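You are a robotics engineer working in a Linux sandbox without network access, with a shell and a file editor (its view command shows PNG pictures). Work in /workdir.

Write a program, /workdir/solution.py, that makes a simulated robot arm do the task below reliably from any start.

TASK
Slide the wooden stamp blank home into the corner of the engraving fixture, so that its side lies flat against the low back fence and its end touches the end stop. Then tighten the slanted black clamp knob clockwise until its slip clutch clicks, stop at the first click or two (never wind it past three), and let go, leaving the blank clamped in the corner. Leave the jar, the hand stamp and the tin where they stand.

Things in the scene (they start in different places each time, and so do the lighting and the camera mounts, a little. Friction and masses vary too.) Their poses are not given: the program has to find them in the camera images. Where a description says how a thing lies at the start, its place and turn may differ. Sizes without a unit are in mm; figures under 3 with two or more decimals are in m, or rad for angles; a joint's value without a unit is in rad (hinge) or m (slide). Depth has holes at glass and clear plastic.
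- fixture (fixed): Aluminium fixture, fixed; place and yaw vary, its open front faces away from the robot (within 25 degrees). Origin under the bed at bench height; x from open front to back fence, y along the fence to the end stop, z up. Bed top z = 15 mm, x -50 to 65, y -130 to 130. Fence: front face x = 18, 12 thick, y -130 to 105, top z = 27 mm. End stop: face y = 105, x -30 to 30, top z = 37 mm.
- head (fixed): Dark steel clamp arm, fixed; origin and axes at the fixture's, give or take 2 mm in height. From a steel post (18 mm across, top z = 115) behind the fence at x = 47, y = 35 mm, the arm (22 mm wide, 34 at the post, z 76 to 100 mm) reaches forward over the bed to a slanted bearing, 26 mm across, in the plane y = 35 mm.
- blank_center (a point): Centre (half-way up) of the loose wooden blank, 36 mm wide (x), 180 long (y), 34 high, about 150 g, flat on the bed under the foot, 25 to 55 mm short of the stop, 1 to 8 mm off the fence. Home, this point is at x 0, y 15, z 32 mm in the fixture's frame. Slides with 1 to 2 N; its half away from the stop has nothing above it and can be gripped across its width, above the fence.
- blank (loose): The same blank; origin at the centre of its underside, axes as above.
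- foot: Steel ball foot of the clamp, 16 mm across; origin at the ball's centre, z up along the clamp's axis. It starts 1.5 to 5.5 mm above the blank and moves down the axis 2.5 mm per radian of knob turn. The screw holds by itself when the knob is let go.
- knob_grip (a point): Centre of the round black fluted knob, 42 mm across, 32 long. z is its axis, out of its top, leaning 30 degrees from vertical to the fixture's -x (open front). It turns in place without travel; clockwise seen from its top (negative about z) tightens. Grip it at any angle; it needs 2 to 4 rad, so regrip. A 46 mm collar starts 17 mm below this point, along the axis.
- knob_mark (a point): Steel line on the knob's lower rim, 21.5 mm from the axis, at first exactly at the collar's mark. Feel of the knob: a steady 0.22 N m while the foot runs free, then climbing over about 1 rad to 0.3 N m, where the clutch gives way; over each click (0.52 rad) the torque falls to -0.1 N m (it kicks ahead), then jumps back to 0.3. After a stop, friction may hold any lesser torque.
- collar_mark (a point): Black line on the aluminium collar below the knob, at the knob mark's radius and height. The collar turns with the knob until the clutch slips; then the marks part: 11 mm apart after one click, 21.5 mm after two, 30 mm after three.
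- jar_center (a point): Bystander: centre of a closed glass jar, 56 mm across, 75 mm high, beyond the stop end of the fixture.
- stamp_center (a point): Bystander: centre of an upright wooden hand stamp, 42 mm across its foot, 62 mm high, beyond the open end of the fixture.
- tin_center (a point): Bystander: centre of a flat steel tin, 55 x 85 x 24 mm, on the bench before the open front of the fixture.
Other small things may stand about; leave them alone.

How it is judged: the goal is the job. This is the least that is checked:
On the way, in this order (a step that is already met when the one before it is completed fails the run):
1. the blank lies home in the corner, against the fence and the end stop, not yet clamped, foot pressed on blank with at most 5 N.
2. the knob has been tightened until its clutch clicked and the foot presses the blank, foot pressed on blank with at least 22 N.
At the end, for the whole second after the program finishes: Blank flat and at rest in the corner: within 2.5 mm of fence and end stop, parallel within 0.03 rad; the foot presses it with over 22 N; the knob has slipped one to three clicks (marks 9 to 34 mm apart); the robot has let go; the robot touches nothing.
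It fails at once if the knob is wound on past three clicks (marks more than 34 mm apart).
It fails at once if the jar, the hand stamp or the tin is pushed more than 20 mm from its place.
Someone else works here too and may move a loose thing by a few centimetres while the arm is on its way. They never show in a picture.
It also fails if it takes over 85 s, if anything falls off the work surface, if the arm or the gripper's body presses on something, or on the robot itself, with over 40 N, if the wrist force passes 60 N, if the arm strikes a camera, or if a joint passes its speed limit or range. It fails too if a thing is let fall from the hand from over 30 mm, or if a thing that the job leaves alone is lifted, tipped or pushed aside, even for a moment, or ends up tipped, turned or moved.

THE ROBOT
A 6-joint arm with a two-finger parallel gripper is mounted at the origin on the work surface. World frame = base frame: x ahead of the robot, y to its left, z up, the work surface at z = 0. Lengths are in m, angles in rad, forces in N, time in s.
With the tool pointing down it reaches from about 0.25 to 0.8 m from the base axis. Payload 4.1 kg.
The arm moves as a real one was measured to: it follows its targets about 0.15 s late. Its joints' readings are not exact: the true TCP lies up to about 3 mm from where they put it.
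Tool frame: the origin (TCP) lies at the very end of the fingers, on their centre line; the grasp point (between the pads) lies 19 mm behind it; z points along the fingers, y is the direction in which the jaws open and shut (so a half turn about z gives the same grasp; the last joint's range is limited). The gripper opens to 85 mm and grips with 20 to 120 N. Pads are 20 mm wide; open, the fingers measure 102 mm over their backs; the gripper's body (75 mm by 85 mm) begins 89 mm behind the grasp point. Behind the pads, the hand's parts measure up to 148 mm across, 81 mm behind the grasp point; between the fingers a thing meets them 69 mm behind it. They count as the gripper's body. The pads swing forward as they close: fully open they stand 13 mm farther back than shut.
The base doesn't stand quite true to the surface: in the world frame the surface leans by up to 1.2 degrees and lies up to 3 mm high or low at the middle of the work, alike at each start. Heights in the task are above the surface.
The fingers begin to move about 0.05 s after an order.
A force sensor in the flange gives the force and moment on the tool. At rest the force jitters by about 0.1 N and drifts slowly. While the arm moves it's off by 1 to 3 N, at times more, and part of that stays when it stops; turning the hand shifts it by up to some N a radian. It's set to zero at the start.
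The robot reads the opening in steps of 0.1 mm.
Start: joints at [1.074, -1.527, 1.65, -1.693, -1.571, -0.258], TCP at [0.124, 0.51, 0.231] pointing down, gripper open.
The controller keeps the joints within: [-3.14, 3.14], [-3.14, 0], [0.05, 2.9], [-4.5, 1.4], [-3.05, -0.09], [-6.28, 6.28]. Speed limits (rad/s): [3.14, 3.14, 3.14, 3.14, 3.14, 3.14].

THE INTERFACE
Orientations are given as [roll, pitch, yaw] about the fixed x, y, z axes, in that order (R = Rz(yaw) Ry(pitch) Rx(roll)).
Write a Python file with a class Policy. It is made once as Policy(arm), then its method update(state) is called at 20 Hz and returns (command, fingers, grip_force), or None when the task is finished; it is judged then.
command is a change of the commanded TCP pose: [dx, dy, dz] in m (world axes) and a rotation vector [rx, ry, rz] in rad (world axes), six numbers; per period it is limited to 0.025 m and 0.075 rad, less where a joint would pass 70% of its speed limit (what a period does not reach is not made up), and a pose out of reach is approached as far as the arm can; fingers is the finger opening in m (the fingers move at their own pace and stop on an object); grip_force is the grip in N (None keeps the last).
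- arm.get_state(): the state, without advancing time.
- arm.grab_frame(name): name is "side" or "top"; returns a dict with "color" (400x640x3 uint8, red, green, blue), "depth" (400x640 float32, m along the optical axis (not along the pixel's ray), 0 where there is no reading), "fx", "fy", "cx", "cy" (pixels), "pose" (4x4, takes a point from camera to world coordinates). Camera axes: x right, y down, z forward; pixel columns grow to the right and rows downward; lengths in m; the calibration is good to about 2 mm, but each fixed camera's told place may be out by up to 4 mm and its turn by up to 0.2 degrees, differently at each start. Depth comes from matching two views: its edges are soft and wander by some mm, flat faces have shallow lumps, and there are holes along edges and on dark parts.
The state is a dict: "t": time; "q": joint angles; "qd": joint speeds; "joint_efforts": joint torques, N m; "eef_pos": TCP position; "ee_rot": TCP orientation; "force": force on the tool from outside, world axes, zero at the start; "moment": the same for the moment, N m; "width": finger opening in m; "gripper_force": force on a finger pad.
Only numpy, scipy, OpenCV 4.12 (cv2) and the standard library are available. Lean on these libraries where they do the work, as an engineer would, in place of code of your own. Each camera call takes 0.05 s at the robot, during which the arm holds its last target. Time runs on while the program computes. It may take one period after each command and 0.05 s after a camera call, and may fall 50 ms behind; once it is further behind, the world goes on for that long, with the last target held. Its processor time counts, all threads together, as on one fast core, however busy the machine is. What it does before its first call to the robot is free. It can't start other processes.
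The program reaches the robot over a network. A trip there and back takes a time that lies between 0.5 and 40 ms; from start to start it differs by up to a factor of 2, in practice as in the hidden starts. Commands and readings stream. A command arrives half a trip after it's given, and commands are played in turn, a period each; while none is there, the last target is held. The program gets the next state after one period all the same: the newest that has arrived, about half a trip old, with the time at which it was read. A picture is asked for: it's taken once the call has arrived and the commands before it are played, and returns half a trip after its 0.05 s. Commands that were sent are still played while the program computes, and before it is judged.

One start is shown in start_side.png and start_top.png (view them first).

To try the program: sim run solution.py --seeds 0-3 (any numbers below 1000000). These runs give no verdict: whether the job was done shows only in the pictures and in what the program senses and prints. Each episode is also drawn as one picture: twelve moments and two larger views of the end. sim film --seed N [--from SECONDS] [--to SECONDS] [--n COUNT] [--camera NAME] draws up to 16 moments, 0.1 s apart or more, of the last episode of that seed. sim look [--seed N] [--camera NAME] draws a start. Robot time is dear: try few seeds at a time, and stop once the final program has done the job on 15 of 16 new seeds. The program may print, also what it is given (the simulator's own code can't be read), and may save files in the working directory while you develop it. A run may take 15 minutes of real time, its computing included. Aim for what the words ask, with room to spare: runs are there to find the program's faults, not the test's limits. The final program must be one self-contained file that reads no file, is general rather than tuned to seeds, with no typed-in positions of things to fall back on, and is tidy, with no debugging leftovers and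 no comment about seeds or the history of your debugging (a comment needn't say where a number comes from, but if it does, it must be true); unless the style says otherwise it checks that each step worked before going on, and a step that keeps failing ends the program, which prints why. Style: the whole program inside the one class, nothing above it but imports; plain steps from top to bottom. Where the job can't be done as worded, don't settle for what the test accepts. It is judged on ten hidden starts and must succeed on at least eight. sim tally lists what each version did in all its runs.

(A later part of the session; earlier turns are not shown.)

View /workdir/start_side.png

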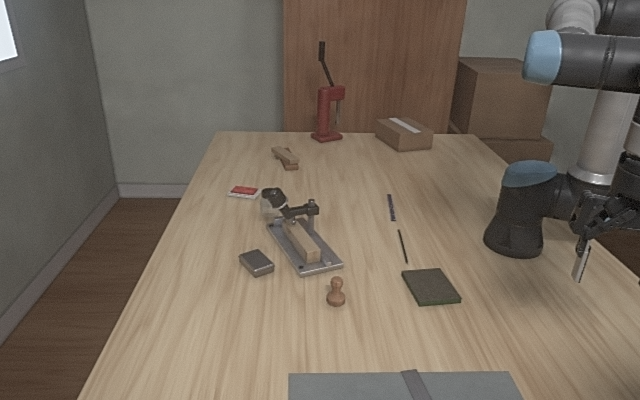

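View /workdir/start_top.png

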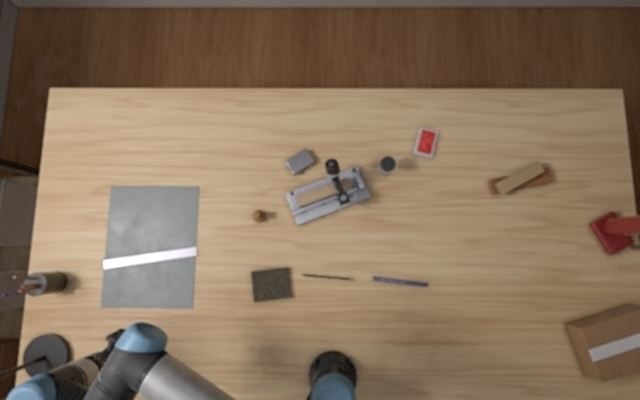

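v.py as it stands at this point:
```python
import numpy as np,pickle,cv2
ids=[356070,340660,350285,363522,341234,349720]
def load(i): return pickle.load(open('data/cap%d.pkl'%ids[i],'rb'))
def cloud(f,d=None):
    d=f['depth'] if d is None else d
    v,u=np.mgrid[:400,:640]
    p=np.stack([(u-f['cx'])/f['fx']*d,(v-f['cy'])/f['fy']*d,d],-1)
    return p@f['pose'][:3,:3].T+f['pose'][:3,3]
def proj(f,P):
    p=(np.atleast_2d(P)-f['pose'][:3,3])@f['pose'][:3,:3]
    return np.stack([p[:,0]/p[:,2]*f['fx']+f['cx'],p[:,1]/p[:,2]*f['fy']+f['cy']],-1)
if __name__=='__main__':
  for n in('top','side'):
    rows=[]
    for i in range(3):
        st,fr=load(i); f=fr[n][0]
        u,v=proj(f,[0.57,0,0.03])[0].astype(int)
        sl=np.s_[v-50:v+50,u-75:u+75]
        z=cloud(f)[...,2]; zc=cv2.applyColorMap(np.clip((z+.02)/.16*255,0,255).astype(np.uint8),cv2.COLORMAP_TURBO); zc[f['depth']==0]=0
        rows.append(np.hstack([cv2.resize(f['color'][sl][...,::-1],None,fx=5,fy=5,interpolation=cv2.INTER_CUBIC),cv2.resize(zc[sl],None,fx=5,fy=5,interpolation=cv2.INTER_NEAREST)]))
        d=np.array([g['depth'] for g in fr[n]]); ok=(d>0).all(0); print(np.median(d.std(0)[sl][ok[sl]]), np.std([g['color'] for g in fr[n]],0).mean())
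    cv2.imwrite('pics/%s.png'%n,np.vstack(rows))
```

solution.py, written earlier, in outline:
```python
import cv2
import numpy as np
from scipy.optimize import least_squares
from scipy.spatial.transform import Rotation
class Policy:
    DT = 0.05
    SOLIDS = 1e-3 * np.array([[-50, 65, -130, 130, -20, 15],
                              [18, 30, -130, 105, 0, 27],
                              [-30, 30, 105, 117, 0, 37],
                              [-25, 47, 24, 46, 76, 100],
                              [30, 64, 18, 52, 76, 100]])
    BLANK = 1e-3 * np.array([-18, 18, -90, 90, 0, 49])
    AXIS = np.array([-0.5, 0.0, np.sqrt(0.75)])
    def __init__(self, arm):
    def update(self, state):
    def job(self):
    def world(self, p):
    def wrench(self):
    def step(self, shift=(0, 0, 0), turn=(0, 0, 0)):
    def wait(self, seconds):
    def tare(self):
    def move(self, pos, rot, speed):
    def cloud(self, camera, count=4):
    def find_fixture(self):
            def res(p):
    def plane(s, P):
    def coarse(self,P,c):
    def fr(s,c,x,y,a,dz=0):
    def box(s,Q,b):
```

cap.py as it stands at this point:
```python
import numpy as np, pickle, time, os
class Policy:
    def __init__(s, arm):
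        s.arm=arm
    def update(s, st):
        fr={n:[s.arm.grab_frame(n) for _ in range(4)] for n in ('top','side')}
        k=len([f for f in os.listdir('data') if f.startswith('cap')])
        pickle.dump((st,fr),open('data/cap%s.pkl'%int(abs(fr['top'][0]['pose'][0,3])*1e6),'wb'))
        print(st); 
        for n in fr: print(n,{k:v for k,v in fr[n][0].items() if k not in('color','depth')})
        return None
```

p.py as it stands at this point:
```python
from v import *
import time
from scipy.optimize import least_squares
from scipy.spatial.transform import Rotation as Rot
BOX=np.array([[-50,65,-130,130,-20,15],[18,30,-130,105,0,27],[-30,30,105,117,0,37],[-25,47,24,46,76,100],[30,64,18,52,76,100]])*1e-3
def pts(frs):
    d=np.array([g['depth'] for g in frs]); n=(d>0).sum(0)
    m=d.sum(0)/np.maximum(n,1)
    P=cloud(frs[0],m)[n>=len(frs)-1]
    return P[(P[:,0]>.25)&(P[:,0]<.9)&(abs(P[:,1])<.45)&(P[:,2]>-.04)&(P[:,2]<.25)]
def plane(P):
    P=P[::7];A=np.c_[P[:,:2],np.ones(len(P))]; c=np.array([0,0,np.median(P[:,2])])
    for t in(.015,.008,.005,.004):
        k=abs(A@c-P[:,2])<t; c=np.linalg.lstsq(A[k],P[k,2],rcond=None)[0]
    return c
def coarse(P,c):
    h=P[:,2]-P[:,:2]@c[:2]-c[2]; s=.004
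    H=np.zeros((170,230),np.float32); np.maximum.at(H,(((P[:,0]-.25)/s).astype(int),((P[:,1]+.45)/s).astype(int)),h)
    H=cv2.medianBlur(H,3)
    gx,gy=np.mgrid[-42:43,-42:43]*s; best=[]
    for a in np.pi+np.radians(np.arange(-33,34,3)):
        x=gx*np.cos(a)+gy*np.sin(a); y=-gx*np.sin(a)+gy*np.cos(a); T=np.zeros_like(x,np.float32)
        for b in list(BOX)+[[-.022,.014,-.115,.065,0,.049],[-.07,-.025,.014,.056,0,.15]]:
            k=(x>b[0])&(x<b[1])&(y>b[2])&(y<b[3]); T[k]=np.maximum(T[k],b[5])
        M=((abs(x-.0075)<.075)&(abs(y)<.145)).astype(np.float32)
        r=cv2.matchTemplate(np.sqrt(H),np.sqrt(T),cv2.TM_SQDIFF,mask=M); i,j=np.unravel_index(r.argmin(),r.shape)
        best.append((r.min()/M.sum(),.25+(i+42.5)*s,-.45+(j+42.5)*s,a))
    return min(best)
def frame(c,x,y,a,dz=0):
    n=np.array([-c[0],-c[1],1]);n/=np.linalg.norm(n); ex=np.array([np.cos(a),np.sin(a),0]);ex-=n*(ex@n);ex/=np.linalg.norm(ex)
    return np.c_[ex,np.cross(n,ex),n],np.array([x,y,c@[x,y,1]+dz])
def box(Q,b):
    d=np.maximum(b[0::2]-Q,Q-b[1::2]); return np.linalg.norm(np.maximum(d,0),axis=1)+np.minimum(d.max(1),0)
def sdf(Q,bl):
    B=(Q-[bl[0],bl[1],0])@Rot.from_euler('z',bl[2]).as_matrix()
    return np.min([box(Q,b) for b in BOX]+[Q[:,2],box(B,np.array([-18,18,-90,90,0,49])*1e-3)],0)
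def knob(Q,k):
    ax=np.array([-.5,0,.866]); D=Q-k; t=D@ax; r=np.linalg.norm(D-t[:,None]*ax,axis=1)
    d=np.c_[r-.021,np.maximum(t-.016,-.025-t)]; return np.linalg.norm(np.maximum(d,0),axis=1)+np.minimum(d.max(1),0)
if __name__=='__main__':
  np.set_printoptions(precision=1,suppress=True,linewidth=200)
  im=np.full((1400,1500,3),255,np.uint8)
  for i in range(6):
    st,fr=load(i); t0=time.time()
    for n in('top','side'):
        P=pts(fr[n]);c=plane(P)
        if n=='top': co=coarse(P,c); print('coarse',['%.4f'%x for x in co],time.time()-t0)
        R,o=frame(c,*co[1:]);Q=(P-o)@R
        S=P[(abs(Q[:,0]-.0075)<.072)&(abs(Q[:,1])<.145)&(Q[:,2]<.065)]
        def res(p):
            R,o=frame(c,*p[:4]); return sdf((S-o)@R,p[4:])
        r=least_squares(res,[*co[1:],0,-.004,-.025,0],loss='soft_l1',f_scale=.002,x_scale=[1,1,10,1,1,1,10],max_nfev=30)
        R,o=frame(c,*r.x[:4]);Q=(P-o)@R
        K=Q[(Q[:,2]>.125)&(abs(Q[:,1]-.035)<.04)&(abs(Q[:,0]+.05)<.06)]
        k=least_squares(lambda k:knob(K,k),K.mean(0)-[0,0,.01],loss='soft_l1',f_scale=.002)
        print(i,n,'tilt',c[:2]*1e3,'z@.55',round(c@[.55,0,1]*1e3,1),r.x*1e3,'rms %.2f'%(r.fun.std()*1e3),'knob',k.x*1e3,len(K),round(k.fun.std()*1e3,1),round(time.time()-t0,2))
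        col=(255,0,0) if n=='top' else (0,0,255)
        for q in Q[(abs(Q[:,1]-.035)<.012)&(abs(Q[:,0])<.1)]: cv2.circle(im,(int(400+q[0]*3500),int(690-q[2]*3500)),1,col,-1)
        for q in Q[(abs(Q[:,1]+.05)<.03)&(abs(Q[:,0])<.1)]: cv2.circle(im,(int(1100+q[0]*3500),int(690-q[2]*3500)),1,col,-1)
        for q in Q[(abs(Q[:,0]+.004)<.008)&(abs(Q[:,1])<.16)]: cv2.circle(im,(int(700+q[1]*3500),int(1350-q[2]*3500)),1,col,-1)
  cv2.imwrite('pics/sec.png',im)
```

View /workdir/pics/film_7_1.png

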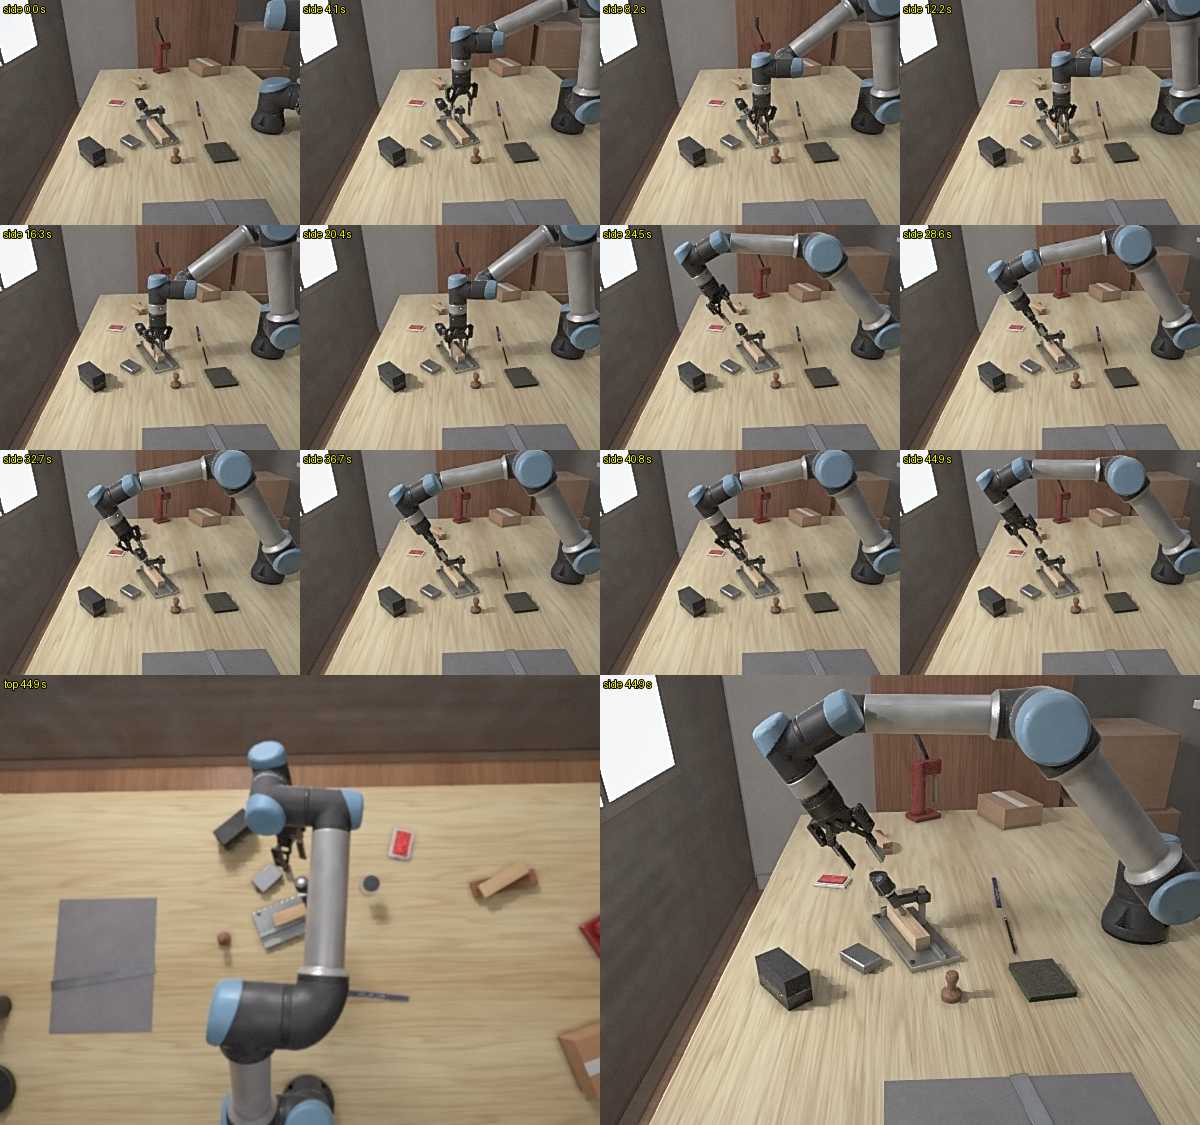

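```bash
cd /workdir; cat > k.py <<'E'
import pickle,numpy as np
from scipy.spatial.transform import Rotation as R
from scipy.optimize import least_squares
np.set_printoptions(precision=4,suppress=True)
L,o,qq=pickle.load(open('data/log53837.pkl','rb'))
def fk(q,p):
    T=np.diag([-1.,-1,1,1])
    for th,d,a,al in zip(q,[p[0],0,0,p[3],p[4],p[5]],[0,-p[1],-p[2],0,0,0],[np.pi/2,0,0,np.pi/2,-np.pi/2,0]):
        c,s,ca,sa=np.cos(th),np.sin(th),np.cos(al),np.sin(al)
        T=T@np.array([[c,-s*ca,s*sa,a*c],[s,c*ca,-c*sa,a*s],[0,sa,ca,d],[0,0,0,1]])
    return T
S=L[::10]
r=least_squares(lambda p:np.concatenate([fk(s['q'],p)[:3,3]-s['eef_pos'] for s in S]),[.16,.425,.392,.133,.1,.3]);print(r.x,abs(r.fun).max())
for s in L[::60]: print(s['tag'],s['q'])
p=r.x
off=fk(L[0]['q'],p)[:3,:3].T@R.from_euler('xyz',L[0]['ee_rot']).as_matrix()
for x,y,a in[(.66,.07,2.75),(.68,.1,3.14),(.48,.14,2.96)]:
  for h in(-.01,.04,.07):
    F=R.from_euler('z',a); sl=F*R.from_euler('y',-30,degrees=True)*R.from_matrix([[0,-1,0],[-1,0,0],[0,0,-1]])
    P=np.array([x,y,0])+F.apply(np.array([-.051,.035,.1385])+h*np.array([-.5,0,.866]))
    def e(q):
        T=fk(q,p); return np.r_[T[:3,3]-P,(R.from_matrix(T[:3,:3]@off)*sl.inv()).as_rotvec()]
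    r=least_squares(e,L[460]['q']);print(x,h,r.x,abs(r.fun).max().round(4))
E
python3 k.py
```

```text
[0.163  0.425  0.392  0.134  0.1    0.3085] 9.42096400891046e-12
go [ 1.0739 -1.5271  1.6496 -1.6932 -1.5708 -0.2581]
go [-0.0409 -1.527   1.743  -1.8023 -1.5776 -1.9619]
down [-0.0432 -1.346   2.0095 -2.2494 -1.5776 -1.9642]
x [-0.0465 -1.3553  2.0215 -2.2527 -1.5773 -1.9678]
y [-0.0917 -1.3517  2.0158 -2.251  -1.5756 -2.0135]
y [-0.1439 -1.3394  1.9984 -2.2462 -1.5747 -2.0658]
x2 [-0.1458 -1.3405  1.9999 -2.2471 -1.5744 -2.0679]
up [-0.1464 -1.5168  1.7211 -1.7914 -1.576  -2.0675]
air [-0.0791 -0.8488  0.7708 -1.0242 -1.786  -2.9011]
kdown [-0.1021 -0.9491  1.1142 -1.2717 -1.7963 -3.4663]
turn [-0.1044 -0.9494  1.1169 -1.2752 -1.7979 -3.34  ]
turn [-0.1086 -0.9519  1.1185 -1.2733 -1.7992 -1.8448]
turn [-0.1087 -0.9602  1.1282 -1.2754 -1.7968 -0.3457]
turn [-0.104  -0.9599  1.1297 -1.2788 -1.7954  1.1588]
rel [-0.1023 -0.954   1.1165 -1.2689 -1.7963  1.9086]
0.66 -0.01 [-0.2082 -0.6263  0.5387 -0.9669 -1.4795 -1.4116] 0.0
0.66 0.04 [-0.2152 -0.4072  0.     -0.6489 -1.4824 -1.4174] 0.0077
0.66 0.07 [-0.2223 -0.4302  0.     -0.6311 -1.4845 -1.4231] 0.0275
0.68 -0.01 [-0.0822 -0.3479 -0.     -0.7053 -1.6104 -1.6408] 0.0159
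0.68 0.04 [-0.0863 -0.387   0.     -0.6759 -1.6112 -1.6448] 0.049
0.68 0.07 [-0.0888 -0.409   0.     -0.6598 -1.6117 -1.6472] 0.0689
0.48 -0.01 [-0.0969 -1.0977  1.341  -1.292  -1.5285 -1.4974] 0.0
0.48 0.04 [-0.1    -1.0568  1.1664 -1.1582 -1.5301 -1.5001] 0.0
0.48 0.07 [-0.1018 -1.0227  1.0471 -1.073  -1.5309 -1.5016] 0.0
```

```bash
cd /workdir; cat > cap.py <<'E'
import numpy as np, pickle, os
class Policy:
    def __init__(s, arm):
        s.arm=arm
    def update(s, st):
        fr={n:[s.arm.grab_frame(n) for _ in range(4)] for n in ('top','side')}
        k=int(abs(fr['top'][0]['pose'][0,3])*1e6)
        pickle.dump((st,fr),open('data/cap%s.pkl'%k,'wb'));print(k)
E
sim run cap.py --seeds 6-21 | grep -E '^ +[0-9]+$' | tr -d ' ' | paste -sd, > ids.txt; cat ids.txt
sed -i "s/349720\]/349720,$(cat ids.txt)]/" v.py; sed -i 's/for i in range(6):/for i in range(len(ids)):/' p.py; python3 p.py | grep -v coarse
```

```text
377749,338236,371713,348658,376106,347509,360378,373850,371125,345879,351978,378952,359649,372209,371874,371730
0 top tilt [17.2 -7.9] z@.55 3.4 [ 659.8   71.2 2746.4    0.2   -5.   -10.7  -21.4] rms 3.25 knob [-53.1  35.1 139.4] 195 1.5 0.2
0 side tilt [13.3 -7.4] z@.55 -3.8 [ 658.2   68.5 2753.5    0.2   -4.7  -11.8  -19.6] rms 3.82 knob [-49.9  36.  136.6] 210 1.7 0.37
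1 top tilt [15.4 -5.2] z@.55 -3.4 [ 537.7   24.3 3496.9    0.2   -5.2  -35.8  -11. ] rms 2.76 knob [-50.9  36.6 138.7] 177 1.7 0.23
1 side tilt [14.3 -9.6] z@.55 -0.5 [ 538.8   16.2 3483.8    0.1   -6.   -38.9   -1.3] rms 3.56 knob [-52.   35.  140.6] 255 2.2 0.37
2 top tilt [19.5 -9. ] z@.55 4.2 [ 512.8    6.2 2808.     0.2   -6.5  -21.4  -16.4] rms 3.04 knob [-51.3  35.1 136.8] 176 1.7 0.21
2 side tilt [20.3 -8.2] z@.55 -2.0 [ 516.5   10.3 2810.9    0.4   -5.7  -19.5  -13.7] rms 3.97 knob [-51.2  35.3 136.4] 187 1.7 0.35
3 top tilt [ 16.5 -11.4] z@.55 0.9 [ 498.2   11.4 3209.6    0.5   -4.8  -35.9  -10.1] rms 2.70 knob [-52.5  36.8 138.6] 182 1.4 0.19
3 side tilt [ 16.8 -13. ] z@.55 4.4 [ 496.9   17.8 3198.1   -0.    -3.5  -36.2   -2.6] rms 3.78 knob [-50.   36.8 139.2] 224 2.3 0.33
4 top tilt [15.5 -9.4] z@.55 0.5 [ 553.7  104.5 2799.2    0.2   -3.   -25.   -13.6] rms 3.19 knob [-49.4  33.3 138.5] 179 1.7 0.19
4 side tilt [15. -7.] z@.55 -3.9 [ 559.2  105.4 2802.4    0.1   -2.4  -23.5   -6.9] rms 3.97 knob [-50.5  35.8 139.2] 248 2.8 0.34
5 top tilt [16.4 -8.6] z@.55 0.5 [ 482.   141.6 2961.1   -0.    -7.8   -9.6    2.1] rms 2.67 knob [-51.4  32.2 138.7] 185 1.7 0.18
5 side tilt [17.5 -7.4] z@.55 -0.2 [ 485.1  141.3 2967.3    0.3   -8.7  -10.4  -15.4] rms 3.77 knob [-48.9  36.5 140.4] 271 2.0 0.35
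6 top tilt [ 17.1 -12.3] z@.55 0.4 [ 435.4   52.1 3048.3   -0.    -4.   -37.1  -12.6] rms 3.01 knob [-49.9  34.4 139.6] 179 1.9 0.18
6 side tilt [ 19.  -10.2] z@.55 2.8 [ 438.2   60.  3038.8    0.3   -4.4  -35.2   11.2] rms 3.82 knob [-50.6  37.7 137.6] 240 2.4 0.34
7 top tilt [19.1 -9.8] z@.55 -0.0 [ 527.   161.  2918.6   -0.    -3.7  -26.3  -11.1] rms 2.78 knob [-50.8  36.3 138.4] 189 1.4 0.19
7 side tilt [16.8 -9.5] z@.55 2.6 [ 531.7  164.5 2926.4   -0.3   -3.2  -25.2  -23.6] rms 3.79 knob [-49.6  35.2 134.7] 258 1.8 0.37
8 top tilt [16.6 -8.5] z@.55 1.9 [ 494.2   48.7 3368.4    0.3   -7.9  -26.9   -0.9] rms 2.82 knob [-51.2  34.3 137.4] 177 1.6 0.23
8 side tilt [ 15.1 -11.6] z@.55 2.1 [ 492.1   46.3 3370.3    0.3   -7.4  -25.8    5.1] rms 3.47 knob [-49.8  35.7 137.6] 260 2.6 0.39
9 top tilt [17.1 -9.2] z@.55 1.8 [ 606.4  -28.2 3360.7    0.2   -7.9  -25.8  -30.4] rms 2.97 knob [-50.3  34.6 138.7] 175 1.9 0.19
9 side tilt [15.  -6.7] z@.55 -4.9 [ 604.9  -25.1 3357.9    0.2   -7.9  -26.6  -25.4] rms 3.99 knob [-52.7  36.  140.8] 225 2.8 0.28
10 top tilt [15.9 -6.6] z@.55 2.6 [ 504.2  -31.9 2850.4    0.    -6.1  -12.3   -5.9] rms 2.82 knob [-51.5  33.8 138.6] 185 1.3 0.17
10 side tilt [14.2 -6.5] z@.55 -0.8 [ 505.7  -25.4 2849.5    0.4   -5.3  -12.3  -33.1] rms 3.98 knob [-49.3  36.6 138. ] 179 1.9 0.29
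11 top tilt [14.3 -9.9] z@.55 -1.5 [ 438.5   66.1 2756.6    0.4   -2.9  -22.3    1. ] rms 3.04 knob [-52.5  34.6 136.6] 175 1.4 0.16
11 side tilt [15.9 -8.1] z@.55 0.7 [ 448.    63.8 2762.6    0.3   -1.   -21.3    2.5] rms 3.71 knob [-50.1  35.5 136.4] 219 2.6 0.36
12 top tilt [18.5 -7. ] z@.55 1.5 [ 550.8  160.5 2879.7    0.1   -2.3  -15.2  -12.4] rms 2.78 knob [-50.7  33.5 138.7] 183 1.7 0.2
12 side tilt [ 16.5 -10.6] z@.55 1.4 [ 554.1  161.3 2881.1   -0.1   -2.1  -13.9    4.9] rms 3.62 knob [-50.2  36.6 140.4] 276 1.9 0.36
13 top tilt [18.9 -9.4] z@.55 6.0 [ 440.    78.1 2948.    -0.2   -1.9  -12.8    3.5] rms 2.60 knob [-49.9  33.8 138.8] 184 1.5 0.18
13 side tilt [13.9 -8.7] z@.55 2.1 [ 438.    79.3 2945.2    0.3   -3.   -10.1    4.3] rms 3.57 knob [-51.4  34.9 138.2] 241 1.9 0.32
14 top tilt [ 16.4 -10. ] z@.55 0.3 [ 463.8   61.4 3427.6    0.1   -6.1  -24.7    6.6] rms 2.98 knob [-53.   35.7 139.4] 175 1.7 0.22
14 side tilt [ 17.6 -11. ] z@.55 1.6 [ 468.3   60.3 3423.8    0.3   -5.4  -22.7   -8.3] rms 3.48 knob [-50.4  36.4 139.7] 253 1.6 0.39
15 top tilt [14.5 -7.1] z@.55 2.7 [ 506.4   70.5 2777.1    0.    -5.9  -12.8    9.3] rms 3.01 knob [-50.5  33.7 139.4] 186 1.5 0.2
15 side tilt [15.3 -9. ] z@.55 0.0 [ 506.5   72.  2776.5    0.3   -5.3  -10.7  -15.9] rms 3.77 knob [-48.1  36.3 138.1] 223 1.8 0.34
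16 top tilt [ 17.1 -11.4] z@.55 2.1 [ 595.9  -43.1 3017.     0.3   -8.1  -16.3    0.5] rms 2.72 knob [-51.3  35.7 139.7] 188 1.4 0.19
16 side tilt [19.  -9.7] z@.55 2.2 [ 603.1  -42.  3018.1    0.4   -8.5  -15.   -12.7] rms 3.86 knob [-51.   35.4 138.2] 201 1.8 0.32
17 top tilt [14.9 -7.4] z@.55 1.6 [ 521.2 -131.  3036.4    0.4   -3.8  -35.   -19. ] rms 2.83 knob [-50.9  33.7 138.1] 186 2.0 0.19
17 side tilt [ 18.4 -10.5] z@.55 3.4 [ 529.7 -135.  3038.4   -0.4   -3.4  -38.6   14.3] rms 4.56 knob [-48.2  36.9 138.9] 163 2.5 0.4
18 top tilt [17.3 -7.1] z@.55 -8.0 [ 494.5   44.2 2795.1   -0.1   -5.1  -36.    -1.1] rms 2.96 knob [-50.9  34.1 138.3] 165 1.5 0.17
18 side tilt [16.9 -5.8] z@.55 -3.7 [ 495.4   46.  2815.6    0.5   -5.   -37.1  -31. ] rms 4.07 knob [-49.7  36.9 139.3] 219 2.0 0.3
19 top tilt [16.4 -7.8] z@.55 -2.4 [ 517.4  179.3 2790.1   -0.    -6.4  -13.   -13.6] rms 2.59 knob [-51.9  34.8 139.8] 184 1.8 0.18
19 side tilt [18.8 -9.6] z@.55 2.3 [ 521.7  175.7 2788.3    0.3   -5.3  -12.8  -12.6] rms 3.66 knob [-50.4  35.6 139.9] 297 2.2 0.38
20 top tilt [ 15.1 -12.6] z@.55 0.9 [ 507.6  -66.1 3150.7    0.2   -3.   -26.9   -6. ] rms 2.74 knob [-51.9  33.3 136.9] 175 1.7 0.19
20 side tilt [ 17.8 -11.1] z@.55 2.4 [ 512.4  -62.1 3153.3    0.5   -4.2  -25.8   10.1] rms 3.95 knob [-49.7  35.5 137.3] 198 2.5 0.36
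21 top tilt [18.6 -6.1] z@.55 5.3 [ 611.2   40.9 2812.9   -0.    -1.9  -21.2    0.1] rms 2.70 knob [-51.4  32.6 138.8] 193 1.7 0.17
21 side tilt [15.4 -8.9] z@.55 -2.5 [ 608.7   38.  2813.5    0.4   -0.6  -19.3  -14.2] rms 3.83 knob [-47.5  35.2 136.2] 206 2.3 0.29
```

```bash
cd /workdir; cat > solution.py <<'E'
import cv2
import numpy as np
from scipy.optimize import least_squares
from scipy.spatial.transform import Rotation


class Policy:
    """Seats the blank in the fixture's corner and tightens the clamp to its second click.

    The steps are generators that yield one command per period and raise RuntimeError
    when they did not work. Unless named otherwise, places are in the fixture's frame.
    """

    PERIOD = 0.05
    TRIES = 3

    # Shapes, as boxes [x0, x1, y0, y1, z0, z1].
    FIXTURE = 1e-3 * np.array([[-50, 65, -130, 130, -20, 15],   # bed
                               [18, 30, -130, 105, 0, 27],      # fence
                               [-30, 30, 105, 117, 0, 37],      # end stop
                               [-25, 47, 24, 46, 76, 100],      # clamp arm
                               [30, 64, 18, 52, 76, 100]])      # its block at the post
    BLANK = 1e-3 * np.array([-18, 18, -90, 90, 0, 49])          # about its centre, down to the bench
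    BLANK_TOP = BLANK[5]
    HOME = np.array([0.0, 0.015])                               # the blank's centre when seated
    KNOB_AXIS = np.array([-0.5, 0.0, np.sqrt(0.75)])

    # The hand.
    DOWN = Rotation.from_matrix([[0, -1, 0], [-1, 0, 0], [0, 0, -1]])   # jaws across the blank
    SLANT = Rotation.from_euler("y", -30, degrees=True) * DOWN          # along the knob's axis
    SENSOR_LEVER = 0.28     # from the force sensor to the pads
    GIVE = 2e-5             # m per period and N, when the hand yields to a force
    GRIP_OFFSET = 0.055     # the blank is held this far behind its centre
    TRAVEL_HEIGHT = 0.21

    def __init__(self, arm):
        self.arm = arm
        self.state = arm.get_state()
        self.pos = np.array(self.state["eef_pos"])                      # commanded pose, world frame
        self.rot = Rotation.from_euler("xyz", self.state["ee_rot"])
        self.fingers, self.grip = 0.085, 20.0
        self.zero = np.zeros(6)
        self.steps = self.job()

    def update(self, state):
        self.state = state
        return next(self.steps, None)

    # ------------------------------------------------------------------ the job

    def job(self):
        try:
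            yield from self.retry(self.find_fixture)
            yield from self.retry(self.get_ready_to_clamp, recover=self.let_go)
        except RuntimeError as why:
            print("Stopped:", why)
            return
        try:
            yield from self.tighten()
            yield from self.let_go()
            self.check_blank_home()
            print("Done: the blank is clamped in the corner.")
        except RuntimeError as why:
            print("Stopped:", why)
            yield from self.let_go()

    def retry(self, step, recover=None):
        for _ in range(self.TRIES):
            try:
                return (yield from step())
            except RuntimeError as why:
                print(f"{step.__name__} failed: {why}")
            if recover:
                yield from recover()
        raise RuntimeError(f"{step.__name__} failed {self.TRIES} times")

    def find_fixture(self):
        """Fits the fixture and the knob in each camera and takes the mean of the two."""
        yield self.step()
        top, side = self.cloud("top"), self.cloud("side")
        guess = self.search_fixture(top)
        by_top, by_side = self.fit_fixture(top, guess), self.fit_fixture(side, guess)
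        if np.linalg.norm(by_top[:3] - by_side[:3]) > 0.02 or abs(by_top[5] - by_side[5]) > 0.05:
            raise RuntimeError("the cameras disagree about the fixture")
        self.origin, self.frame = self.placement((by_top + by_side) / 2)
        self.side_view = by_side
        self.knob = (self.fit_knob(self.local(top, by_top)) + self.fit_knob(self.local(side, by_side))) / 2

    def get_ready_to_clamp(self):
        yield from self.touch_blank()
        yield from self.grip_blank()
        yield from self.slide_blank_home()
        yield from self.let_go()
        yield from self.grip_knob()
        self.check_blank_home()

    def touch_blank(self):
        """Feels for the top of the blank, which corrects the height that the cameras gave."""
        spot, rot = self.blank_grip_pose()
        self.fingers = 0.0
        yield from self.move([*spot, self.TRAVEL_HEIGHT], rot, 0.4)
        yield from self.hover_over_blank()
        yield from self.move([*self.target()[:2], self.BLANK_TOP + 0.011], None, 0.06, guard=True)
        yield from self.tare()
        while self.force()[2] < 4.0:
            if self.target()[2] < self.BLANK_TOP - 0.012:
                raise RuntimeError("the fingers did not find the top of the blank")
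            yield self.step([0, 0, -0.005 * self.PERIOD])
        self.origin = self.origin + self.frame.apply([0, 0, self.tcp()[2] - self.BLANK_TOP])
        yield from self.move(self.target() + [0, 0, 0.03], None, 0.12)

    def hover_over_blank(self):
        """Goes over the blank's free half, and follows it if it has been moved meanwhile."""
        spot, rot = self.blank_grip_pose()
        for _ in range(self.TRIES):
            yield from self.move([*spot, self.BLANK_TOP + 0.03], rot, 0.2, guard=True)
            spot, rot = self.blank_grip_pose()
            if np.linalg.norm(spot - self.target()[:2]) < 0.004:
                return
        raise RuntimeError("the blank does not stay in one place")

    def grip_blank(self):
        self.fingers = 0.07
        yield from self.hover_over_blank()
        yield from self.move([*self.target()[:2], 0.031], None, 0.06, guard=True)
        yield from self.close_on("blank", 0.036, 30.0)

    def slide_blank_home(self):
        """Brings the blank to the fence, runs it along to the stop and presses it into the corner."""
        yield from self.move(self.target() - [0.001, 0, 0], self.DOWN, 0.02, guard=True)
        while self.force()[0] > -6.0:
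            if self.target()[0] > 0.014:
                raise RuntimeError("the blank did not meet the fence")
            yield self.step([0.005 * self.PERIOD, 0, 0])
        for _ in range(15):
            yield self.press_blank(4.0, 0.0)

        end = self.HOME[1] - self.GRIP_OFFSET
        while self.force()[1] > -13.0:
            if self.target()[1] > end + 0.015:
                raise RuntimeError("the blank did not meet the end stop")
            speed = 0.015 if self.target()[1] < end - 0.006 else 0.004
            yield self.press_blank(3.0, None, speed)

        for _ in range(25):
            yield self.press_blank(8.0, 9.0)
        if np.abs(self.tcp()[:2] - [0, end]).max() > 0.012:
            raise RuntimeError("the blank stuck short of the corner")
        for _ in range(10):
            yield self.press_blank(2.0, 2.0)

    def press_blank(self, on_fence, on_stop, speed=0.0):
        """One period of pressing with the given forces, letting the blank swing flat to the fence."""
        force = self.force()
        shift = self.GIVE * (force + [on_fence, on_stop or 0.0, -1.5]) * [1, 1, 0.3]
        if on_stop is None:
            shift[1] = speed * self.PERIOD
        swing = 0.002 * (self.moment()[2] + self.GRIP_OFFSET * force[0])    # about the blank's centre
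        return self.step(shift + [swing * self.GRIP_OFFSET, 0, 0], [0, 0, swing])

    def grip_knob(self):
        """Comes in from the robot's side, which needs the least reach, and centres by two crossed grips."""
        place = self.knob - 0.007 * self.KNOB_AXIS      # the fingertips stay well short of the collar
        yield from self.move(self.knob + [0.02, 0, 0.06], self.SLANT, 0.2)
        yield from self.move(place, None, 0.09, guard=True)
        yield from self.close_on("knob", 0.040, 20.0)
        self.fingers = 0.07
        yield from self.wait(0.3)
        crossed = Rotation.from_rotvec(self.KNOB_AXIS * np.pi / 2) * self.SLANT
        yield from self.move(self.target(), crossed, 0.1, guard=True)
        yield from self.close_on("knob", 0.040, 50.0)

    def tighten(self):
        """Turns the knob in one sweep of the last joint. A click is a fall of torque and its return."""
        rate = 0.025        # rad per period
        torques, clicks, first_fall, dip = [], 0, None, None
        while clicks < 2:
            torques.append(self.moment() @ self.KNOB_AXIS)
            torque, turned = np.mean(torques[-2:]), len(torques) * rate
            if dip is None:
                if torque < max(torques[-16:]) - 0.2:
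                    dip, first_fall = torque, first_fall or turned
            elif torque > dip + 0.25:
                clicks, dip, torques[-16:] = clicks + 1, None, [torque] * len(torques[-16:])
            else:
                dip = min(dip, torque)
            if first_fall and turned > first_fall + 1.2:    # keeps the slip under three clicks
                break
            if not first_fall and turned > 5.0:
                raise RuntimeError("the clutch did not click")
            if torque > 0.8 or np.linalg.norm(self.force()) > 30.0:
                raise RuntimeError("the knob is jammed")
            yield self.step(self.GIVE * self.force(), -rate * self.KNOB_AXIS)
        yield from self.wait(0.4)
        if clicks == 0:
            raise RuntimeError("the torque fell away without a click")
        print(f"{clicks} clicks, the first after {first_fall:.1f} rad")

    def let_go(self):
        """Opens the hand and lifts it clear; from the knob it also draws back towards the robot."""
        self.fingers = 0.085
        yield from self.wait(0.5)
        x, y, _ = self.target()
        at_knob = y > 0.01
        yield from self.move([self.knob[0] + 0.025 if at_knob else x, y, self.TRAVEL_HEIGHT], None, 0.2)
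        yield from self.wait(0.2)

    def check_blank_home(self):
        x, y, yaw = self.see_blank()
        print('seen', x, y, yaw)
        if np.abs([x, y] - self.HOME).max() > 0.005 or abs(yaw) > 0.07:
            raise RuntimeError("the blank is not seen in the corner")

    # ------------------------------------------------------------------ moving and feeling

    def step(self, shift=(0, 0, 0), turn=(0, 0, 0)):
        """The command for one period."""
        shift, turn = self.frame.apply([shift, turn]) if np.any([shift, turn]) else np.zeros((2, 3))
        self.pos = self.pos + shift
        self.rot = Rotation.from_rotvec(turn) * self.rot
        return np.r_[shift, turn], self.fingers, self.grip

    def wait(self, seconds):
        for _ in range(round(seconds / self.PERIOD)):
            yield self.step()

    def move(self, place, rot, speed, guard=False):
        """A smooth straight move; rot None keeps the orientation. A guarded move stops at a touch."""
        shift = place - self.target()
        turn = np.zeros(3) if rot is None else (rot * self.rot.inv() * self.frame).as_rotvec()
        seconds = np.pi / 2 * max(np.linalg.norm(shift) / speed, np.linalg.norm(turn) / 1.3, 0.15)
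        shares = np.diff(0.5 - 0.5 * np.cos(np.linspace(0, np.pi, int(seconds / self.PERIOD) + 2)))
        before = self.force()
        for share in np.r_[shares, np.zeros(4)]:
            if guard and np.linalg.norm(self.force() - before) > 12.0:
                yield self.step(np.clip(self.tcp() - self.target(), -0.014, 0.014))
                raise RuntimeError("the hand bumped into something")
            yield self.step(share * shift, share * turn)
        if guard and np.linalg.norm(self.tcp() - self.target()) > 0.008:
            raise RuntimeError("the arm cannot reach the place")

    def close_on(self, name, width, grip):
        """Closes slowly and gives way, so that the hand ends up centred between its pads."""
        self.fingers, self.grip = width + 0.02, 20.0
        yield from self.tare()
        for self.fingers in np.linspace(width + 0.02, width - 0.004, 24):
            yield self.step(self.GIVE * self.force())
        self.fingers, self.grip = 0.0, grip
        for _ in range(20):
            yield self.step(self.GIVE * self.force())
        if abs(self.state["width"] - width) > 0.005:
            raise RuntimeError(f"the fingers closed to {self.state['width'] * 1e3:.0f} mm, not on the {name}")

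    def tare(self):
        yield from self.wait(0.15)
        readings = []
        for _ in range(4):
            yield self.step()
            readings.append(np.r_[self.state["force"], self.state["moment"]])
        self.zero = np.mean(readings, axis=0)

    def target(self):
        return self.frame.inv().apply(self.pos - self.origin)

    def tcp(self):
        return self.frame.inv().apply(self.state["eef_pos"] - self.origin)

    def moment(self):
        return self.frame.inv().apply(self.state["moment"] - self.zero[3:])

    def force(self):
        """Force on the pads. Across the tool it is taken from the moment, which drifts far less."""
        tool = (self.frame.inv() * self.rot).apply([0, 0, 1])
        along = self.frame.inv().apply(self.state["force"] - self.zero[:3]) @ tool
        return along * tool + np.cross(self.moment(), tool) / self.SENSOR_LEVER

    # ------------------------------------------------------------------ seeing

    def cloud(self, camera):
        """World points over the work area, from the mean of a few depth images."""
        shots = [self.arm.grab_frame(camera) for _ in range(3)]
        depth = np.array([shot["depth"] for shot in shots])
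        count = (depth > 0).sum(axis=0)
        v, u = np.nonzero(count >= 2)
        z, lens = depth.sum(axis=0)[v, u] / count[v, u], shots[0]
        points = np.c_[(u - lens["cx"]) / lens["fx"] * z, (v - lens["cy"]) / lens["fy"] * z, z]
        points = points @ lens["pose"][:3, :3].T + lens["pose"][:3, 3]
        return self.inside(points, [0.22, 0.9, -0.5, 0.5, -0.04, 0.24])

    @staticmethod
    def inside(points, box):
        return points[((points > box[0::2]) & (points < box[1::2])).all(axis=1)]

    @staticmethod
    def placement(pose):
        """Origin and rotation for a pose [x, y, z, bench slope in x, bench slope in y, yaw]."""
        return pose[:3], Rotation.from_rotvec([pose[4], -pose[3], 0]) * Rotation.from_euler("z", pose[5])

    def local(self, points, pose):
        origin, frame = self.placement(pose)
        return (points - origin) @ frame.as_matrix()

    @staticmethod
    def fit_bench(points):
        """The plane z = a x + b y + c, as [a, b, c]."""
        terms, z = np.c_[points[::7, :2], np.ones(len(points[::7]))], points[::7, 2]
        plane = np.array([0, 0, np.median(z)])
        for band in (0.015, 0.008, 0.005, 0.004):
            near = abs(terms @ plane - z) < band
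            plane = np.linalg.lstsq(terms[near], z[near], rcond=None)[0]
        return plane

    def search_fixture(self, points):
        """Rough x, y and yaw of the fixture, by matching its outline in a height map."""
        cell, half = 0.004, 42
        plane, corner = self.fit_bench(points), points[:, :2].min(axis=0)
        index = ((points[:, :2] - corner) / cell).astype(int)
        heights = np.zeros(index.max(axis=0) + 1, np.float32)
        np.maximum.at(heights, tuple(index.T), points[:, 2] - points[:, :2] @ plane[:2] - plane[2])
        heights = np.sqrt(cv2.medianBlur(heights, 3))
        rough_blank, rough_knob = [-0.022, 0.014, -0.115, 0.065, 0, 0.049], [-0.07, -0.025, 0.014, 0.056, 0, 0.15]
        across, along = np.mgrid[-half:half + 1, -half:half + 1] * cell
        matches = []
        for yaw in np.radians(180 + np.arange(-33, 34, 3)):
            x, y = across * np.cos(yaw) + along * np.sin(yaw), along * np.cos(yaw) - across * np.sin(yaw)
            model = np.max([((x > x0) & (x < x1) & (y > y0) & (y < y1)) * top
                            for x0, x1, y0, y1, _, top in [*self.FIXTURE, rough_blank, rough_knob]], axis=0)
            mask = np.float32((abs(x - 0.0075) < 0.075) & (abs(y) < 0.145))
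            cost = cv2.matchTemplate(heights, np.float32(np.sqrt(model)), cv2.TM_SQDIFF, mask=mask)
            best = np.array(np.unravel_index(cost.argmin(), cost.shape))
            matches.append((cost.min() / mask.sum(), *(corner + (best + half + 0.5) * cell), yaw))
        cost, x, y, yaw = min(matches)
        if cost > 0.005:
            raise RuntimeError("nothing on the bench looks like the fixture")
        return x, y, yaw

    def fit_fixture(self, points, guess):
        """The fixture's pose, fitted together with the blank that lies on it."""
        plane, (x, y, yaw) = self.fit_bench(points), guess
        pose = lambda p: np.r_[p[:3], plane[:2], p[3]]
        start = [x, y, plane @ [x, y, 1], yaw, -0.004, -0.025, 0]
        x, y, z = self.local(points, pose(start)).T
        points = points[(abs(x - 0.0075) < 0.072) & (abs(y) < 0.145) & (z < 0.065)]
        return pose(self.fit(lambda p: self.scene_distance(self.local(points, pose(p)), p[4:]), start))

    def fit_knob(self, points):
        points = self.inside(points, [-0.11, 0.01, -0.005, 0.075, 0.125, 0.2])
        if len(points) < 40:
            raise RuntimeError("the knob is not seen")

        def distance(centre):
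            along = (points - centre) @ self.KNOB_AXIS
            radius = np.linalg.norm(points - centre - np.outer(along, self.KNOB_AXIS), axis=1)
            return self.box_distance(np.c_[radius, along], np.array([-0.021, 0.021, -0.025, 0.016]))

        return self.fit(distance, points.mean(axis=0) - [0, 0, 0.01])

    def see_blank(self):
        """x, y and yaw of the blank's centre, from the side camera, which sees under the hand."""
        points = self.inside(self.local(self.cloud("side"), self.side_view), [-0.07, 0.035, -0.19, 0.01, 0.005, 0.056])
        top = points[points[:, 2] > 0.042]
        top = top[np.argsort(-top[:, 1])]
        top = max(np.split(top, np.nonzero(np.diff(top[:, 1]) < -0.008)[0] + 1), key=len)
        if len(top) < 60:
            raise RuntimeError("the blank is not seen")
        end = np.percentile(top[:, 1], 4)
        points = points[points[:, 1] > end - 0.015]
        return self.fit(lambda p: self.scene_distance(points, p), [np.median(top[:, 0]), end + self.BLANK[3], 0])

    def blank_grip_pose(self):
        """Where to hold the blank (x, y), and the hand's orientation there."""
        x, y, yaw = self.see_blank()
        spot = np.array([x + self.GRIP_OFFSET * np.sin(yaw), y - self.GRIP_OFFSET * np.cos(yaw)])
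        return spot, Rotation.from_euler("z", yaw) * self.DOWN

    def scene_distance(self, points, blank):
        """Signed distance to the bench, the fixture, and the blank at [x, y, yaw]."""
        on_blank = (points - [blank[0], blank[1], 0]) @ Rotation.from_euler("z", blank[2]).as_matrix()
        return np.min([points[:, 2], self.box_distance(on_blank, self.BLANK),
                       *(self.box_distance(points, box) for box in self.FIXTURE)], axis=0)

    @staticmethod
    def box_distance(points, box):
        out = np.maximum(box[0::2] - points, points - box[1::2])
        return np.linalg.norm(np.maximum(out, 0), axis=1) + np.minimum(out.max(axis=1), 0)

    @staticmethod
    def fit(distance, start):
        return least_squares(distance, start, loss="soft_l1", f_scale=0.002, x_scale="jac", max_nfev=30).x
E
cat > off.py <<'E'
from v import *
import solution,time
np.set_printoptions(precision=1,suppress=True,linewidth=200)
class A:
    def __init__(s,i): s.st,s.fr=load(i); s.k=0
    def get_state(s): return s.st
    def grab_frame(s,n): s.k+=1; return s.fr[n][s.k%4]
for i in range(len(ids)):
    p=solution.Policy(A(i)); t=time.time(); list(p.find_fixture()); t1=time.time(); b=p.see_blank()
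    print(i,p.origin*1e3,p.frame.as_euler('xyz')*1e3,p.knob*1e3,b*1e3,round(t1-t,2),round(time.time()-t1,2))
E
python3 off.py; cat solution.py logtail.txt > exp.py; sim run exp.py --seeds 0-1
```

```text
0 [658.9  69.9   1.1] [   1.    16.5 2749.5] [-51.4  35.7 138. ] [ -5.1 -11.9 -10.3] 0.38 0.07
1 [538.1  20.2  -2.1] [   11.8    11.4 -2793.2] [-51.6  35.6 139.6] [ -6.5 -39.    3.8] 0.37 0.06
2 [514.6   8.3   0.7] [   1.4   21.2 2808.6] [-51.2  35.5 136.4] [ -5.9 -19.9  -9.7] 0.36 0.06
3 [497.6  14.7   1.8] [   12.9    15.6 -3079.7] [-51.2  36.8 139. ] [ -3.9 -36.5   1.1] 0.37 0.07
4 [556.5 105.1  -2.3] [   2.5   16.8 2801.4] [-50.   34.8 138.8] [ -2.8 -23.9   0.1] 0.44 0.06
5 [483.6 141.4  -2. ] [   4.8   17.8 2965.8] [-50.   34.1 139.8] [ -8.5 -10.5 -15.8] 0.42 0.06
6 [436.8  56.   -1. ] [   9.2   18.8 3043. ] [-50.1  35.9 138.8] [ -4.5 -35.2  14.1] 0.41 0.1
7 [529.4 162.6  -0.9] [   5.3   19.2 2922.5] [-50.   35.8 136.5] [ -3.5 -25.3 -20.9] 0.45 0.08
8 [493.3  47.6   0.9] [   13.     12.8 -2913.4] [-50.4  34.8 137.8] [ -7.4 -26.    8.7] 0.33 0.07
9 [605.7 -26.7  -0.2] [   10.9    13.7 -2922. ] [-51.2  35.  139.7] [ -7.7 -27.  -37. ] 0.26 0.06
10 [505.  -28.6   0.6] [   1.7   15.9 2848.8] [-49.6  35.6 138.8] [ -6.  -12.5 -25.5] 0.38 0.03
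11 [443.3  64.9  -2.2] [   2.5   17.1 2759.3] [-51.4  34.7 136.1] [ -1.2 -21.9   7.6] 0.42 0.1
12 [552.4 160.9   0. ] [   3.5   18.8 2879.2] [-50.5  34.9 139.6] [ -2.4 -14.1   8.1] 0.4 0.1
13 [438.9  78.7   1.5] [   5.4   17.5 2948.7] [-50.8  34.4 138.5] [ -3.  -10.1   2.1] 0.4 0.04
14 [466.   60.8  -0.9] [   14.3    13.3 -2858.2] [-51.9  35.9 139.6] [ -6.1 -23.   14.4] 0.41 0.06
15 [506.6  71.2   0.3] [   2.2   16.3 2776.8] [-48.9  35.  138.9] [ -5.9 -10.7  -1.3] 0.34 0.06
16 [599.6 -42.6   3.8] [   7.8   18.7 3017.4] [-50.8  35.7 139.1] [ -7.7 -15.1 -11.9] 0.38 0.04
17 [ 525.4 -133.     3.3] [   6.7   17.  3036.7] [-49.8  35.3 138.4] [ -3.5 -39.1  14.1] 0.42 0.06
18 [494.9  45.   -7. ] [   0.3   17.5 2807.2] [-50.1  35.9 139.1] [ -4.8 -37.4 -42.9] 0.47 0.06
19 [519.6 177.5  -2. ] [   1.8   19.1 2788.7] [-51.3  35.  139.8] [ -5.1 -12.7 -13.7] 0.44 0.06
20 [510.1 -64.2   2.2] [   11.7    16.1 -3131.6] [-51.   34.2 136.7] [ -4.1 -25.9  17.1] 0.38 0.06
21 [609.9  39.2   2.4] [   1.3   17.9 2815. ] [-49.3  33.8 137.5] [ -1.1 -19.8  -1.6] 0.33 0.07
seed 0: ran (44.68 s, 0.33 s of it while the program computed)
  peaks (forces smoothed over 0.04 s; joint_speed as a share of its limit): {'wrist_N': 24.4, 'joint_speed': 0.54}
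  printed:
    seen -0.00039165176645805503 0.015676931294349147 -0.016803288212099855
    2 clicks, the first after 2.7 rad
    seen -0.000564045642043975 0.015568726794121746 -0.018213131717694623
    Done: the blank is clamped in the corner.
    data/log65895.pkl
seed 1: ran (46.46 s, 0.38 s of it while the program computed)
  peaks (forces smoothed over 0.04 s; joint_speed as a share of its limit): {'wrist_N': 16.27, 'joint_speed': 0.48}
  printed:
    seen -0.0019167226562696307 0.014395015289613048 -0.004413553473772551
    2 clicks, the first after 3.1 rad
    seen -0.0016882848154599712 0.01466243785180948 -0.007812892116150662
    Done: the blank is clamped in the corner.
    data/log53808.pkl
seed 0 drawn, picture: /workdir/pics/film_25_0.png
seed 1 drawn, picture: /workdir/pics/film_25_1.png
2 run
```

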